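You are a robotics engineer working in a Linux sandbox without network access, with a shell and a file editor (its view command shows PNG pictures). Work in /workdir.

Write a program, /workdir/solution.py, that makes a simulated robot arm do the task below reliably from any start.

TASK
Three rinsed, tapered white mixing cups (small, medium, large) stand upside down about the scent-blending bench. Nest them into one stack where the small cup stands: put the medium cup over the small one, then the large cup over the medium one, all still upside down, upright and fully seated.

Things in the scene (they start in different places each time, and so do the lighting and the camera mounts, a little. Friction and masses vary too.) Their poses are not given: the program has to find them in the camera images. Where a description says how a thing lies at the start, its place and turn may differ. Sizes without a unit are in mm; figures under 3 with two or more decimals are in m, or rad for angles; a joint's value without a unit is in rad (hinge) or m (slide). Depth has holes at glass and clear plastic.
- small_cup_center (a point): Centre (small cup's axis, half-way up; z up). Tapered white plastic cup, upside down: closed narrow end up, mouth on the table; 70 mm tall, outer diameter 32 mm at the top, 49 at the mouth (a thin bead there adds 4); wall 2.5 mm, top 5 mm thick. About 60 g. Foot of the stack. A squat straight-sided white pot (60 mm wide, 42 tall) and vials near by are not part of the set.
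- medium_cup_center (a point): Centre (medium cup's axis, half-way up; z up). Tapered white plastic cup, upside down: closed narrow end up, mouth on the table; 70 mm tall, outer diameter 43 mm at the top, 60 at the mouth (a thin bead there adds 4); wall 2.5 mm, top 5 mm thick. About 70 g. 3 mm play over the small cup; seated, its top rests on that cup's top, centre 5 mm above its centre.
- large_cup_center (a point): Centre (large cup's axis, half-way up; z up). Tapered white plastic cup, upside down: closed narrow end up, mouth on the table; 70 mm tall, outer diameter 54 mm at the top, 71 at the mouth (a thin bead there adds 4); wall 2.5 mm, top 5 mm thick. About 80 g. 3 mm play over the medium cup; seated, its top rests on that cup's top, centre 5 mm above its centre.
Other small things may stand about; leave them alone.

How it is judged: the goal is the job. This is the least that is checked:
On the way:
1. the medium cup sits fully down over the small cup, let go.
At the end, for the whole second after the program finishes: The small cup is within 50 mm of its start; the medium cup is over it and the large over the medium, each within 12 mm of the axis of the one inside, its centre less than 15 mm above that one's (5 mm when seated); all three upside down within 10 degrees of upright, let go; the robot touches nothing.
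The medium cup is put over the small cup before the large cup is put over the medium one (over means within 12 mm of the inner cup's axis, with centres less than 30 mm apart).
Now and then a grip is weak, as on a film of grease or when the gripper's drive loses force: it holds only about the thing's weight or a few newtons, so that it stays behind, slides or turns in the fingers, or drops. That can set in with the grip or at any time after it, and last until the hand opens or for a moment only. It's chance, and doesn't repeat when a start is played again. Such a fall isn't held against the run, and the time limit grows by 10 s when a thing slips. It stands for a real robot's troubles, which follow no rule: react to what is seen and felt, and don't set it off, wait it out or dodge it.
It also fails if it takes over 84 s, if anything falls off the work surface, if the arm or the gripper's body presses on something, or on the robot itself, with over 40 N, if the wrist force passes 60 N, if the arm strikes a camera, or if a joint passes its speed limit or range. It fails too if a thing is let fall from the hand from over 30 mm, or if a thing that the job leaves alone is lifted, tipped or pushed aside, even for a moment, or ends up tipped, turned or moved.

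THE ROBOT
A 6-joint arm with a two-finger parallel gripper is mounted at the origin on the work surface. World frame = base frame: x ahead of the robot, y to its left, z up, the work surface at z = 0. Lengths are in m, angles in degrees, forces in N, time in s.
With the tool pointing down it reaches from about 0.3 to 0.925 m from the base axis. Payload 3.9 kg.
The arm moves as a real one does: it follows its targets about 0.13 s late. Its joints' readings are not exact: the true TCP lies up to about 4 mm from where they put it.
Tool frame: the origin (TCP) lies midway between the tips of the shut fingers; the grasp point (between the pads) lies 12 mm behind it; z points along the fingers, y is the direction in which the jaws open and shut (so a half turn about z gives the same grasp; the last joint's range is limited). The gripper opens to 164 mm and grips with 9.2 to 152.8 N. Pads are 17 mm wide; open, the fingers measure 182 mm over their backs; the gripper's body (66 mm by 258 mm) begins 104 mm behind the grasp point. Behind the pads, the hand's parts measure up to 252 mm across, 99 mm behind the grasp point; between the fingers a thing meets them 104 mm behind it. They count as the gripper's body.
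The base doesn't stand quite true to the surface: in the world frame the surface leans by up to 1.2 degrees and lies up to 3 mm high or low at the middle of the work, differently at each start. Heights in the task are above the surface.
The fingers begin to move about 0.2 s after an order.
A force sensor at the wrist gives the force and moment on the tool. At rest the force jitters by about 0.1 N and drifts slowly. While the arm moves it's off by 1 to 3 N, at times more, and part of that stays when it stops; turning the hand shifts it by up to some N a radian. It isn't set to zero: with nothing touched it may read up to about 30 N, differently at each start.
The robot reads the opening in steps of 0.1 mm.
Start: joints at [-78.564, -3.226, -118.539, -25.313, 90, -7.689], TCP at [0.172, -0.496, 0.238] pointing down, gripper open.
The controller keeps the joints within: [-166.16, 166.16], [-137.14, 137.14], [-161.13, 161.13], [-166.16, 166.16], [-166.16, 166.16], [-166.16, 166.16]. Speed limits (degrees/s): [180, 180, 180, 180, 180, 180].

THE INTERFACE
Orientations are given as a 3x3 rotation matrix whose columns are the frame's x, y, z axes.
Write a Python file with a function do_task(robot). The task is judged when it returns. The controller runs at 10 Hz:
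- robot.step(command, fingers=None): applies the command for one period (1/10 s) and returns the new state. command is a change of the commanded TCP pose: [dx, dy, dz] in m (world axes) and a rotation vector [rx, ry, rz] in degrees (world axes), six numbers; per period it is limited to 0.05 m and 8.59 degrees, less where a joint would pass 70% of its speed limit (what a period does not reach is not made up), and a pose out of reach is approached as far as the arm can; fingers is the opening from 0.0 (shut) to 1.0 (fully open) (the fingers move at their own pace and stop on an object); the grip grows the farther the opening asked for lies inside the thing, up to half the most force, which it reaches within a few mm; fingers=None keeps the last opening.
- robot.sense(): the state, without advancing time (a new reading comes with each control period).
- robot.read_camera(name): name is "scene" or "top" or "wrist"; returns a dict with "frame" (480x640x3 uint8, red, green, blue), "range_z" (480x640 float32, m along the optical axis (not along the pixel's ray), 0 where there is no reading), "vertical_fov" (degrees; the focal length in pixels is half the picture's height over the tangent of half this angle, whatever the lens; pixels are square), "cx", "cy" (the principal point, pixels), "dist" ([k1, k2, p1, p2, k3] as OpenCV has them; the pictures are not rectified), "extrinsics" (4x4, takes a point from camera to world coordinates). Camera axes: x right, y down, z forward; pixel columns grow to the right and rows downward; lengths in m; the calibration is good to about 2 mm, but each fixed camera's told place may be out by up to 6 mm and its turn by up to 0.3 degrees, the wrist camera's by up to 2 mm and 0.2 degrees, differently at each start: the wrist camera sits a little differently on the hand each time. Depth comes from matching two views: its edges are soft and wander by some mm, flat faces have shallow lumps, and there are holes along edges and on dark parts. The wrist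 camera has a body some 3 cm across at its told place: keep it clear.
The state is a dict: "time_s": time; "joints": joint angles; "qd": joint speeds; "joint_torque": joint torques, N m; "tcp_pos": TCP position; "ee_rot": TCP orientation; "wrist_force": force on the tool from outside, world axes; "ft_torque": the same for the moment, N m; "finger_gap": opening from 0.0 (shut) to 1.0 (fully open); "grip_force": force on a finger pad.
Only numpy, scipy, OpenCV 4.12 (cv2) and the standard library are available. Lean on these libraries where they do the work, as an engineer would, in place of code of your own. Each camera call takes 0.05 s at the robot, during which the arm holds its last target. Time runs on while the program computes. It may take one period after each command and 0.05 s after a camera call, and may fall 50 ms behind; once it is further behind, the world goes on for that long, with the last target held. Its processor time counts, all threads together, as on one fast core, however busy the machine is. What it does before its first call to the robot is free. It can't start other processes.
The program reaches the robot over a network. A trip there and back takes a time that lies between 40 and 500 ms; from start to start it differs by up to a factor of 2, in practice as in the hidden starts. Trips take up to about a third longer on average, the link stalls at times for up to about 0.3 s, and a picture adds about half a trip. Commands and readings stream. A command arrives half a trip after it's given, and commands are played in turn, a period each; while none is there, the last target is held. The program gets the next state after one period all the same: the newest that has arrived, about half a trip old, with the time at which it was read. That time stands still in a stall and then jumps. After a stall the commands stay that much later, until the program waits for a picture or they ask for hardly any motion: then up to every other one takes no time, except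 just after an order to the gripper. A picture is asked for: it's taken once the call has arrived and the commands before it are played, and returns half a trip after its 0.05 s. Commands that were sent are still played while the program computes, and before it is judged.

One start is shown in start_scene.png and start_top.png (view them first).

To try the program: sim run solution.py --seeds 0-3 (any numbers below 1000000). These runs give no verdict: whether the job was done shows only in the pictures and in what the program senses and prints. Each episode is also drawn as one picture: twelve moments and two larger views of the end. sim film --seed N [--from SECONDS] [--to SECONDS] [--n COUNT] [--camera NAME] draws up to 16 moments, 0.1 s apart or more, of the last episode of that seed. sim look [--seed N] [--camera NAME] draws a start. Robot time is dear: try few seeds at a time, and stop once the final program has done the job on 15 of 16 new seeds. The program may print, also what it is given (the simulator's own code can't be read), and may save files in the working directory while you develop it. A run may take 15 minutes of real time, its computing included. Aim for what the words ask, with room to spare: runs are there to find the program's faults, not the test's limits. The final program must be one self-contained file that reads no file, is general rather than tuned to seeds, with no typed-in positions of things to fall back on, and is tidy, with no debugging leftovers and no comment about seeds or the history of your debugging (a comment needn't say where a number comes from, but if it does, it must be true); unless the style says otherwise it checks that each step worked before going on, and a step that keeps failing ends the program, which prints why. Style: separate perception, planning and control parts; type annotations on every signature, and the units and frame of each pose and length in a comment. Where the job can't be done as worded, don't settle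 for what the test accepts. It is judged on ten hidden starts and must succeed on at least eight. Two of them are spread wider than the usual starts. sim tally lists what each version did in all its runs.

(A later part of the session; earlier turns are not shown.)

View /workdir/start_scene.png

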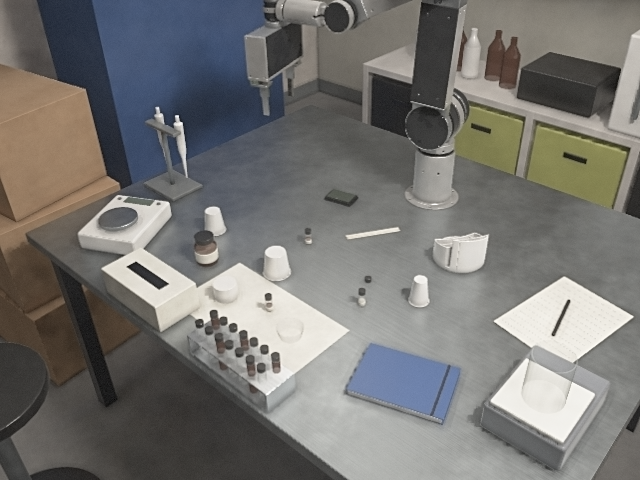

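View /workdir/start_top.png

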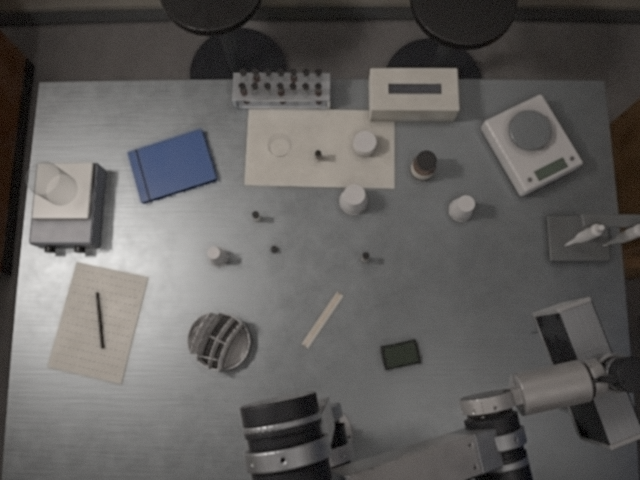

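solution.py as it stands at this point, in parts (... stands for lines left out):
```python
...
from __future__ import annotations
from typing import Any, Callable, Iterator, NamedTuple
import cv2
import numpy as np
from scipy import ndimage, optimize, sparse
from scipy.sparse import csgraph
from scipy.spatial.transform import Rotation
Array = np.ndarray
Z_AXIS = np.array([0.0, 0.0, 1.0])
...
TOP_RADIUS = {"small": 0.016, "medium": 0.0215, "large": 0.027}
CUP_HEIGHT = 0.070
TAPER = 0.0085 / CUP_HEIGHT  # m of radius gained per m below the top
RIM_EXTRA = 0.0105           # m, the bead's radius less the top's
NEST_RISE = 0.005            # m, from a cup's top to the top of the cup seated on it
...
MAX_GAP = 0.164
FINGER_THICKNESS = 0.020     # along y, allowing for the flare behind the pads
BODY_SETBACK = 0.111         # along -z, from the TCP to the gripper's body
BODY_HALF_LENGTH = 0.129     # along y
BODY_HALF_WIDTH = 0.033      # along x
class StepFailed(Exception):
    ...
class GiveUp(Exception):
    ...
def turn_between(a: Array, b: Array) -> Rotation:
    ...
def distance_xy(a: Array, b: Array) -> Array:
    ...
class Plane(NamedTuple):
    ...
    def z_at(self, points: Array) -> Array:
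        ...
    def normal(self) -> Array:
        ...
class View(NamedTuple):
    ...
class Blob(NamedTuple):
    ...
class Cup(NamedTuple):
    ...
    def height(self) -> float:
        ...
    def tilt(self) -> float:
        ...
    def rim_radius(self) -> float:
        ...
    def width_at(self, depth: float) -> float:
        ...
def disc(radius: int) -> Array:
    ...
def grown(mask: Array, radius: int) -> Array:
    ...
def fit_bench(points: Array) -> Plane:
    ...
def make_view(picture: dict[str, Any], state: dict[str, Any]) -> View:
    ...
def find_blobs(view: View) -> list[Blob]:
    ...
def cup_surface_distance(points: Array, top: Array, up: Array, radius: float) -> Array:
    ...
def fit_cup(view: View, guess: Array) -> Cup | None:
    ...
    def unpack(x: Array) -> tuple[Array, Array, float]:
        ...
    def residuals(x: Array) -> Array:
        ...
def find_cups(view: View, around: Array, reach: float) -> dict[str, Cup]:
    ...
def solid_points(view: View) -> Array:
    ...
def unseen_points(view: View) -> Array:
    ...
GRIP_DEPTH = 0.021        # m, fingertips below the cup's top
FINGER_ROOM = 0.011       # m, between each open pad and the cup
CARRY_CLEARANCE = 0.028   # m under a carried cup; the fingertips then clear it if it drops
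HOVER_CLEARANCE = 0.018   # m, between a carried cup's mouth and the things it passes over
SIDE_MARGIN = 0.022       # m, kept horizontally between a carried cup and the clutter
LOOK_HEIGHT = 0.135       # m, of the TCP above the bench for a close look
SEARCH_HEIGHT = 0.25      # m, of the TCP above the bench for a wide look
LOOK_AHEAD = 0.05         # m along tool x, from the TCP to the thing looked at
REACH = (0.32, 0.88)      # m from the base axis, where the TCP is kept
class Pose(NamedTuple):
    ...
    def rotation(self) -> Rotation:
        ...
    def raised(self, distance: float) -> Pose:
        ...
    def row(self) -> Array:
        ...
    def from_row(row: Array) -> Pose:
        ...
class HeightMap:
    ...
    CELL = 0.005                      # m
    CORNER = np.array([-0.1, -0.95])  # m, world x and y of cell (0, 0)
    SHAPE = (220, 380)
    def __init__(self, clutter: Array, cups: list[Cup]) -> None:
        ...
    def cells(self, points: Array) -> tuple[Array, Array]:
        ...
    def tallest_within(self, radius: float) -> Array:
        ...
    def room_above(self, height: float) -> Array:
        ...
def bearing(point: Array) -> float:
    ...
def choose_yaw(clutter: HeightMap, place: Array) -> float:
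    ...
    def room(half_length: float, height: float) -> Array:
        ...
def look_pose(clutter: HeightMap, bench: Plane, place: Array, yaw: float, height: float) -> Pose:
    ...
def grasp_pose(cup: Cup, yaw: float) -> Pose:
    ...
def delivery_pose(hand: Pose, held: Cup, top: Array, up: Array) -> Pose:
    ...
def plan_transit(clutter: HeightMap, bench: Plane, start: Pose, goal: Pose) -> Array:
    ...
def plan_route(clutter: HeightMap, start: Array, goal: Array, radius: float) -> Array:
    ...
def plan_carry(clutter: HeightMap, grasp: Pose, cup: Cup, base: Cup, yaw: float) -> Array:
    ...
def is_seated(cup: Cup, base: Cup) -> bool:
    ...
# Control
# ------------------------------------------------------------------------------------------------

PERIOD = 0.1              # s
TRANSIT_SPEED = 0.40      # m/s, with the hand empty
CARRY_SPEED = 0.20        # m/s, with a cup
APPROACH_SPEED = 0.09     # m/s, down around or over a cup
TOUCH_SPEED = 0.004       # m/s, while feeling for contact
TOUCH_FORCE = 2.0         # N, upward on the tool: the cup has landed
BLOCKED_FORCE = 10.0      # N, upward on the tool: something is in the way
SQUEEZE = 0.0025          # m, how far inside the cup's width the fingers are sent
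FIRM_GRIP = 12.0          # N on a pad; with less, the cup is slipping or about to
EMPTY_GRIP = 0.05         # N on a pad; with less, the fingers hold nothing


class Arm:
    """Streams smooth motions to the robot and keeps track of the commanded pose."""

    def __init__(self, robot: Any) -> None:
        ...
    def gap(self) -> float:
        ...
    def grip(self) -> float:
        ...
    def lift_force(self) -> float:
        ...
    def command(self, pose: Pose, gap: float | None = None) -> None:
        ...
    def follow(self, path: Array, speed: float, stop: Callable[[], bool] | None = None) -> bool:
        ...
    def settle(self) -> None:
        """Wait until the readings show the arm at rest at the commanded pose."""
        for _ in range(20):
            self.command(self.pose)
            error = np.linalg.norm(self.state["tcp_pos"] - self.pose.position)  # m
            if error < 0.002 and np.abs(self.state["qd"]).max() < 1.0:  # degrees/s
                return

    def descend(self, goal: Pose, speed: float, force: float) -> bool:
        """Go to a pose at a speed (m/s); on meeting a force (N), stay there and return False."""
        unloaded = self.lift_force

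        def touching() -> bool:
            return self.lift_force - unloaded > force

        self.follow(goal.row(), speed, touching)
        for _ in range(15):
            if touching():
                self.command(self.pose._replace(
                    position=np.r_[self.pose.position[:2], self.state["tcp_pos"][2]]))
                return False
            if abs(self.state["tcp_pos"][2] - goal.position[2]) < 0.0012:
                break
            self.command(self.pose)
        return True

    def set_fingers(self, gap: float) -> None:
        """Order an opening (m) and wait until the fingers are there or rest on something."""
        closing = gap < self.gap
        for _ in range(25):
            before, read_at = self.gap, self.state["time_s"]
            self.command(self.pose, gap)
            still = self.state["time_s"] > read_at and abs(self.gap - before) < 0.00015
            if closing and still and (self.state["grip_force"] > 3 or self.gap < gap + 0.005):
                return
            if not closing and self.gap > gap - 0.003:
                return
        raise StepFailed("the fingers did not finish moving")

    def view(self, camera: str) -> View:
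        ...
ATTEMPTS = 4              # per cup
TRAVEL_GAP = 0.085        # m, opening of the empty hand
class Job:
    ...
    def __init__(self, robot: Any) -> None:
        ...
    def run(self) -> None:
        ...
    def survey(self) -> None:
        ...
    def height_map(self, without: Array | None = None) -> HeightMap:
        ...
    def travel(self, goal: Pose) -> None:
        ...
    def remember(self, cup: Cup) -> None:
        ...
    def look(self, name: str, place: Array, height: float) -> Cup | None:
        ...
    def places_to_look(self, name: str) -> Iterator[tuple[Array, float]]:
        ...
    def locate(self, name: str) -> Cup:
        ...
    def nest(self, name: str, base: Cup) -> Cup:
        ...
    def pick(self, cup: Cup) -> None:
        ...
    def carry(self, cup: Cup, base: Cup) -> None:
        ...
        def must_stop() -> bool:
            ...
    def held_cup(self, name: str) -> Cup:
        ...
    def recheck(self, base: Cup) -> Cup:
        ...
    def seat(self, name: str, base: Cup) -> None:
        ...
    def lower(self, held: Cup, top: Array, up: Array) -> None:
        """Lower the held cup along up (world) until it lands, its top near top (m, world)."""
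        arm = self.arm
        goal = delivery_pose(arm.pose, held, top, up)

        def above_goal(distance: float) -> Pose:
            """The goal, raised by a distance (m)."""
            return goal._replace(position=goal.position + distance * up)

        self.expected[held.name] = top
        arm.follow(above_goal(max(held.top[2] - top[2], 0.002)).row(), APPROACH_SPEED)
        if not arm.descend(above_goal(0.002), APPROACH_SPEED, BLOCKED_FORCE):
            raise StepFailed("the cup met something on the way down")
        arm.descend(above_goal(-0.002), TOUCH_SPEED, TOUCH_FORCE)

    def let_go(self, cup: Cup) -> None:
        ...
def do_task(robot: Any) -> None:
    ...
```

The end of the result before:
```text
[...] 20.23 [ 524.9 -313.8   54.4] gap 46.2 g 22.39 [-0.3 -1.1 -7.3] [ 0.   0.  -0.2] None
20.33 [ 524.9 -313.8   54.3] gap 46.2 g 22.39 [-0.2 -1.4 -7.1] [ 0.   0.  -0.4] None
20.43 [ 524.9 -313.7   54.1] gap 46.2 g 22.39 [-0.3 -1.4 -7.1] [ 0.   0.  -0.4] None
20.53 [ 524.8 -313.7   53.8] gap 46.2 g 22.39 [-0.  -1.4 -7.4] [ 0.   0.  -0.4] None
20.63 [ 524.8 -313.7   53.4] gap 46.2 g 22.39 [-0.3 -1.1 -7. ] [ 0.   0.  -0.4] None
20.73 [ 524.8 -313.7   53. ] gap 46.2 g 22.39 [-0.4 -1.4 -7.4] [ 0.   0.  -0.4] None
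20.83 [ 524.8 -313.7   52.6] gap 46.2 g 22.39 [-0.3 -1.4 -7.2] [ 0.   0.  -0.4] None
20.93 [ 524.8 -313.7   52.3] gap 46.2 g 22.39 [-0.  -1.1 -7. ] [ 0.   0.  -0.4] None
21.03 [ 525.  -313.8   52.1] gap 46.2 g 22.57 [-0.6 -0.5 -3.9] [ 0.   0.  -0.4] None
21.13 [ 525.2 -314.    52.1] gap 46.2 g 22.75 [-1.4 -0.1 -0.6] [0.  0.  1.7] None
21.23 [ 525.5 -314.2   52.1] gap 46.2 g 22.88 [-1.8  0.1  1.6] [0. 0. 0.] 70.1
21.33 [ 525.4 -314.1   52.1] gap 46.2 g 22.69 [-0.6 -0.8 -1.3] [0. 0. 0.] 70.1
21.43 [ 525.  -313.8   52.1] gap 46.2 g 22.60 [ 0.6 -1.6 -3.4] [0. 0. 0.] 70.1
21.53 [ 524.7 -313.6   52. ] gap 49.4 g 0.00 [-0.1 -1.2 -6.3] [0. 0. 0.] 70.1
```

```bash
cd /workdir; cat > edlib.py <<'E'
s=open('solution.py').read()
def rep(a,b):
    global s
    assert s.count(a)==1,a
    s=s.replace(a,b)
def between(a,b,new):
    global s
    i=s.index(a);j=s.index(b,i);s=s[:i]+new+s[j:]
def save():
    open('solution.py','w').write(s);open('dev.py','w').write(s+open('rec_tail.py').read())
E
cat > ed.py <<'E'
from edlib import *
rep("SQUEEZE = 0.0025  ","SQUEEZE = 0.003   ")
rep("FIRM_GRIP = 12.0 ","FIRM_GRIP = 8.0  ")
rep("TOUCH_SPEED = 0.004 ","LANDING_SPEED = 0.03      # m/s, where the fingers could strike a cup that has just dropped\nTOUCH_SPEED = 0.004 ")
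between("    def descend(","    def set_fingers",'''    def descend(self, goal: Pose, speed: float, force: float) -> bool:
        """Go down to a pose at a speed (m/s).

        Halts and returns False on meeting a force (N) or on losing what the fingers held.
        """
        unloaded, holding = self.lift_force, self.grip > EMPTY_GRIP

        def must_stop() -> bool:
            return self.lift_force - unloaded > force or (holding and self.grip < EMPTY_GRIP)

        self.follow(goal.row(), speed, must_stop)
        for _ in range(15):
            if must_stop():
                self.command(self.pose._replace(
                    position=np.r_[self.pose.position[:2], self.state["tcp_pos"][2]]))
                return False
            if abs(self.state["tcp_pos"][2] - goal.position[2]) < 0.0012:
                break
            self.command(self.pose)
        return True

''')
rep('''        if not arm.descend(above_goal(0.002), APPROACH_SPEED, BLOCKED_FORCE):
            raise StepFailed("the cup met something on the way down")
''','''        for distance, speed in ((0.05, APPROACH_SPEED), (0.002, LANDING_SPEED)):
            if arm.grip < EMPTY_GRIP:
                raise StepFailed("the cup slipped out of the fingers")
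            if drop > distance and not arm.descend(above_goal(distance), speed, BLOCKED_FORCE):
                raise StepFailed("the cup slipped or met something on the way down")
''')
rep('''        arm.follow(above_goal(max(held.top[2] - top[2], 0.002)).row(), APPROACH_SPEED)
''','''        drop = max(held.top[2] - top[2], 0.002)  # m
        arm.follow(above_goal(drop).row(), APPROACH_SPEED)
''')
rep('self.state["grip_force"] > 3','self.grip > 3')
save()
E
python3 ed.py; sim run dev.py --seeds 3-8
```

```text
seed 3: ran (36.29 s, 0.83 s of it while the program computed)
  peaks (forces smoothed over 0.04 s; joint_speed as a share of its limit): {'wrist_N': 6.6, 'joint_speed': 0.24}
  printed:
    The medium cup is seated, 0.8 mm off axis and 5.0 mm higher.
    The large cup is seated, 0.7 mm off axis and 5.1 mm higher.
    look@0.7 look@2.8 pick@4.7 carry@7.0 held_cup@10.2 lower@10.9 let_go@15.1 look@16.1 look@17.3 pick@20.0 carry@22.3 held_cup@28.1 lower@28.6 let_go@32.7 look@33.7 data/run_1799216269541.pkl
seed 4: ran (35.01 s, 0.79 s of it while the program computed)
  peaks (forces smoothed over 0.04 s; joint_speed as a share of its limit): {'wrist_N': 6.24, 'joint_speed': 0.23}
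  printed:
    The medium cup is seated, 0.5 mm off axis and 5.0 mm higher.
    The large cup is seated, 1.3 mm off axis and 5.0 mm higher.
    look@0.7 look@3.0 pick@5.1 carry@7.5 held_cup@10.5 lower@11.1 let_go@15.3 look@16.3 look@17.5 pick@19.9 carry@22.2 held_cup@26.6 lower@27.2 let_go@31.4 look@32.4 data/run_1799216271415.pkl
seed 5: ran (38.16 s, 0.79 s of it while the program computed)
  peaks (forces smoothed over 0.04 s; joint_speed as a share of its limit): {'wrist_N': 4.84, 'joint_speed': 0.28}
  printed:
    The medium cup is seated, 0.8 mm off axis and 5.4 mm higher.
    The large cup is seated, 0.3 mm off axis and 5.3 mm higher.
    look@0.6 look@4.1 pick@7.2 carry@9.5 held_cup@14.7 lower@15.2 let_go@20.0 look@21.0 look@22.4 pick@24.6 carry@26.9 held_cup@29.4 lower@30.0 let_go@34.3 look@35.3 data/run_1799216276688.pkl
seed 6: ran (36.4 s, 0.8 s of it while the program computed)
  peaks (forces smoothed over 0.04 s; joint_speed as a share of its limit): {'wrist_N': 6.6, 'joint_speed': 0.23}
  printed:
    The medium cup is seated, 0.6 mm off axis and 4.9 mm higher.
    The large cup is seated, 1.1 mm off axis and 5.1 mm higher.
    look@0.6 look@4.2 pick@6.8 carry@9.1 held_cup@13.8 lower@14.3 let_go@18.7 look@19.7 look@20.9 pick@22.8 carry@25.1 held_cup@28.0 lower@28.5 let_go@32.8 look@33.8 data/run_1799216270176.pkl
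seed 7: ran (42.68 s, 0.99 s of it while the program computed)
  peaks (forces smoothed over 0.04 s; joint_speed as a share of its limit): {'wrist_N': 7.94, 'joint_speed': 0.28}
  printed:
    The medium cup is seated, 0.3 mm off axis and 5.0 mm higher.
    An attempt with the large cup failed: the cup slipped out of the fingers.
    The large cup is seated, 0.3 mm off axis and 5.1 mm higher.
    look@0.7 look@4.2 pick@6.3 carry@8.6 held_cup@11.7 lower@12.4 let_go@16.6 look@17.6 look@18.9 pick@21.5 carry@23.8 held_cup@24.4 let_go@24.9 look@25.9 pick@27.2 carry@29.5 held_cup@34.4 lower@35.0 let_go@39.1 look@40.1 data/run_1799216355786.pkl
seed 8: ran (35.17 s, 0.87 s of it while the program computed)
  peaks (forces smoothed over 0.04 s; joint_speed as a share of its limit): {'wrist_N': 7.6, 'joint_speed': 0.26}
  printed:
    The medium cup is seated, 0.6 mm off axis and 5.1 mm higher.
    The large cup is seated, 1.1 mm off axis and 5.0 mm higher.
    look@0.7 look@3.1 pick@5.7 carry@8.0 held_cup@12.7 lower@13.3 let_go@17.5 look@18.5 look@19.7 pick@21.6 carry@23.9 held_cup@26.7 lower@27.2 let_go@31.5 look@32.5 data/run_1799216330235.pkl
seed 3 drawn, picture: /workdir/pics/film_12_3.png
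seed 4 drawn, picture: /workdir/pics/film_12_4.png
seed 5 drawn, picture: /workdir/pics/film_12_5.png
seed 6 drawn, picture: /workdir/pics/film_12_6.png
seed 7 drawn, picture: /workdir/pics/film_12_7.png
seed 8 drawn, picture: /workdir/pics/film_12_8.png
6 run
```

```bash
cd /workdir; cat > inj_tail.py <<'E'

_carry=Job.carry;_done=set()
def _c(self,cup,base):
    r=self.arm.robot;o=r.step;n=[0]
    def st(c,f=None):
        if cup.name not in _done and cup.name in DROP and distance_xy(self.arm.pose.position,base.top)<DROP[cup.name]:
            _done.add(cup.name);n[0]=3;f=(cup.width_at(GRIP_DEPTH)+.002)/MAX_GAP;print('inject',cup.name,r.sense()['time_s'])
        elif n[0]:
            n[0]-=1
            if not n[0]:f=(cup.width_at(GRIP_DEPTH)-SQUEEZE)/MAX_GAP
        return o(c,f)
    r.step=st
    try:_carry(self,cup,base)
    finally:r.step=o
Job.carry=_c
E
mk(){ cat dev.py inj_tail.py > inj.py; echo "DROP=$1" >> inj.py; }
mk "{'medium':.22,'large':.10}"; sim run inj.py --seeds 3
mk "{'medium':.04,'large':.065}"; sim run inj.py --seeds 4
cat > paths.py <<'E'
import pickle,sys,numpy as np,cv2,solution as S
ims=[]
for f in sys.argv[1:]:
    P,T=pickle.load(open(f,'rb'));t=S.make_view(P[0][2],P[0][3]);m=S.HeightMap(np.vstack([S.solid_points(t),S.unseen_points(t)]),[])
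    im=cv2.resize(cv2.applyColorMap(np.clip(m.heights/.15*255,0,255).astype('u1'),cv2.COLORMAP_TURBO),None,fx=2,fy=2,interpolation=0)
    for s,c,_ in T:
        p=s['tcp_pos'];q=((p[:2]-m.CORNER)/m.CELL*2+1).astype(int)[::-1];h=p[2]-t.bench.z_at(p)-.049
        if s['grip_force']>1:cv2.circle(im,tuple(map(int,q)),14,(255,255,255) if h<.04 else (255,0,255),1)
        else:cv2.circle(im,tuple(map(int,q)),1,(0,255,255),-1)
    ims.append(im[::-1,::-1][:380,60:700])
cv2.imwrite('h.png',np.vstack([np.hstack(ims[i:i+3]) for i in range(0,len(ims),3)]))
E
python3 paths.py $(ls data/run_17992162* data/run_17992163[35]*|head -6)
```

View /workdir/h.png

```text
seed 3: ran (52.55 s, 1.25 s of it while the program computed)
  peaks (forces smoothed over 0.04 s; joint_speed as a share of its limit): {'wrist_N': 7.45, 'joint_speed': 0.29}
  printed:
    inject medium 8.6333
    An attempt with the medium cup failed: the cup slipped out of the fingers.
    The medium cup is seated, 0.7 mm off axis and 5.0 mm higher.
    inject large 33.3667
    An attempt with the large cup failed: the cup slipped out of the fingers.
    The large cup is seated, 0.9 mm off axis and 4.8 mm higher.
    look@0.6 look@2.7 pick@4.6 carry@6.9 held_cup@9.0 let_go@9.7 look@10.7 pick@12.0 carry@14.3 held_cup@16.3 lower@16.8 let_go@21.0 look@22.0 look@23.2 pick@25.9 carry@28.2 held_cup@33.7 let_go@34.3 look@35.3 look@36.8 pick@38.5 carry@40.8 recheck@42.6 held_cup@44.3 lower@44.9 let_go@49.0 look@50.0 data/run_1799216467429.pkl
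seed 3 drawn, picture: /workdir/pics/film_13_3.png
1 run
seed 4: ran (44.1 s, 1.44 s of it while the program computed)
  peaks (forces smoothed over 0.04 s; joint_speed as a share of its limit): {'wrist_N': 4.85, 'joint_speed': 0.29}
  printed:
    inject medium 9.9917
    The medium cup is seated, 1.7 mm off axis and 5.1 mm higher.
    An attempt with the large cup failed: the cup slipped out of the fingers.
    inject large 28.3583
    Stopped: the large cup is not standing anywhere in sight.
    look@0.7 look@3.0 pick@5.1 carry@7.5 held_cup@10.3 let_go@10.8 look@11.8 look@13.3 pick@15.6 carry@17.9 held_cup@18.8 let_go@19.5 look@20.5 pick@21.7 carry@24.0 held_cup@28.8 let_go@29.4 look@30.4 look@31.9 look@35.9 look@38.1 look@39.9 data/run_1799216558958.pkl
seed 4 drawn, picture: /workdir/pics/film_14_4.png
1 run
```

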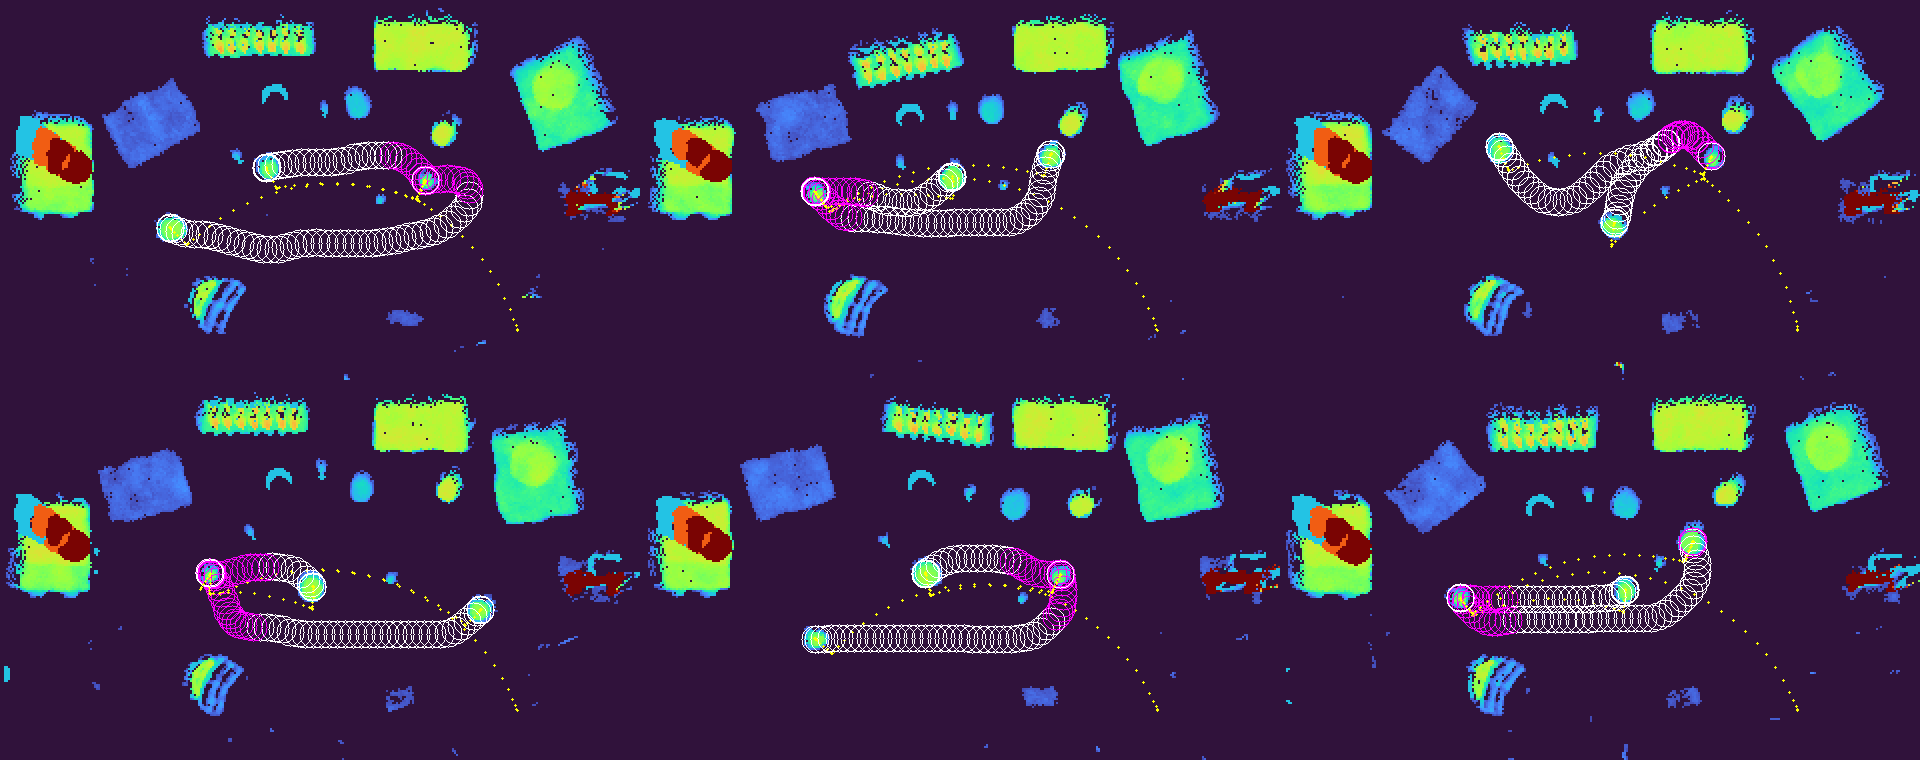

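```bash
cd /workdir; cat > v3.py <<'E'
import cv2,numpy as np,pickle,sys,solution as S
P,_=pickle.load(open(sys.argv[1],'rb'));ims=[]
for _,n,c,s in P:
    if float(sys.argv[2])<s['time_s']<float(sys.argv[3]) and len(ims)<3:
        v=S.make_view(c,s);ims.append(np.vstack([c['frame'][...,::-1],cv2.applyColorMap(np.clip(v.height/.12*255,0,255).astype('u1'),cv2.COLORMAP_TURBO)]))
cv2.imwrite('h.png',np.hstack(ims))
E
python3 v3.py data/run_1799216558958.pkl 28 35; sim film --seed 4 --from 28.4 --to 30 --n 12
```

View /workdir/h.png

```text
picture: /workdir/pics/part_0_4.png
```

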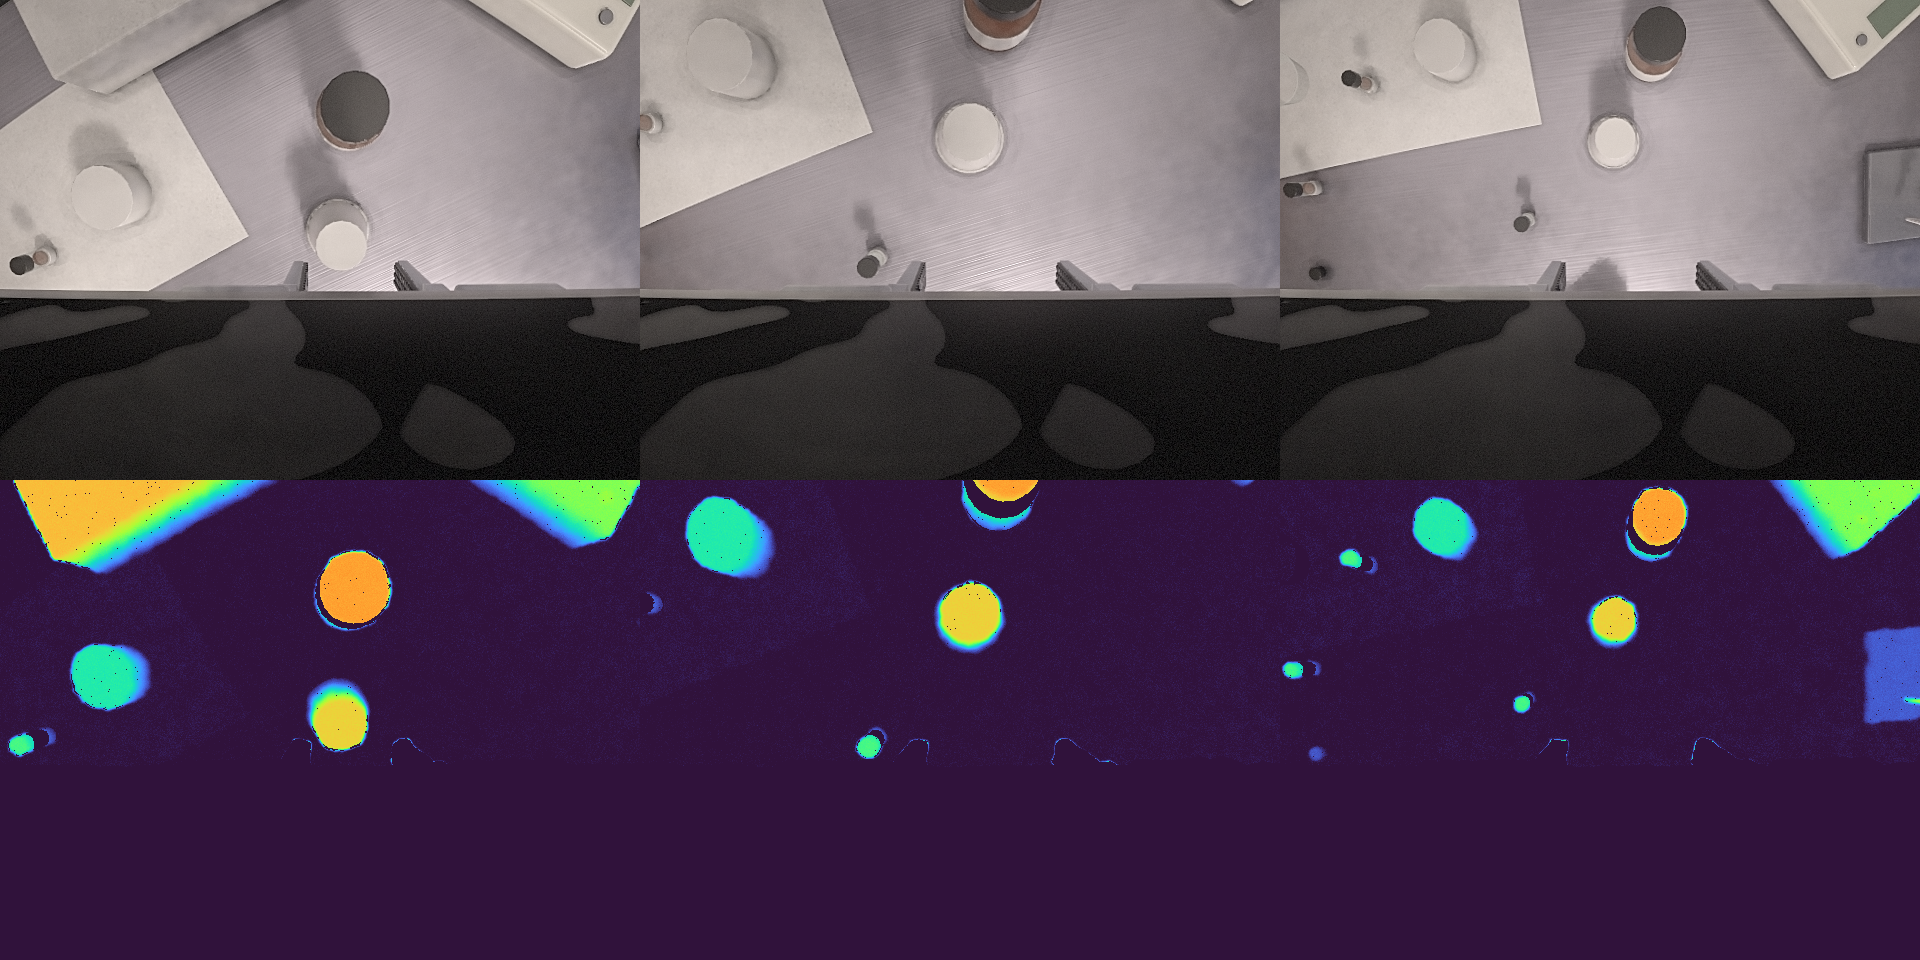

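View /workdir/pics/part_0_4.png

View /workdir/pics/film_14_4.png

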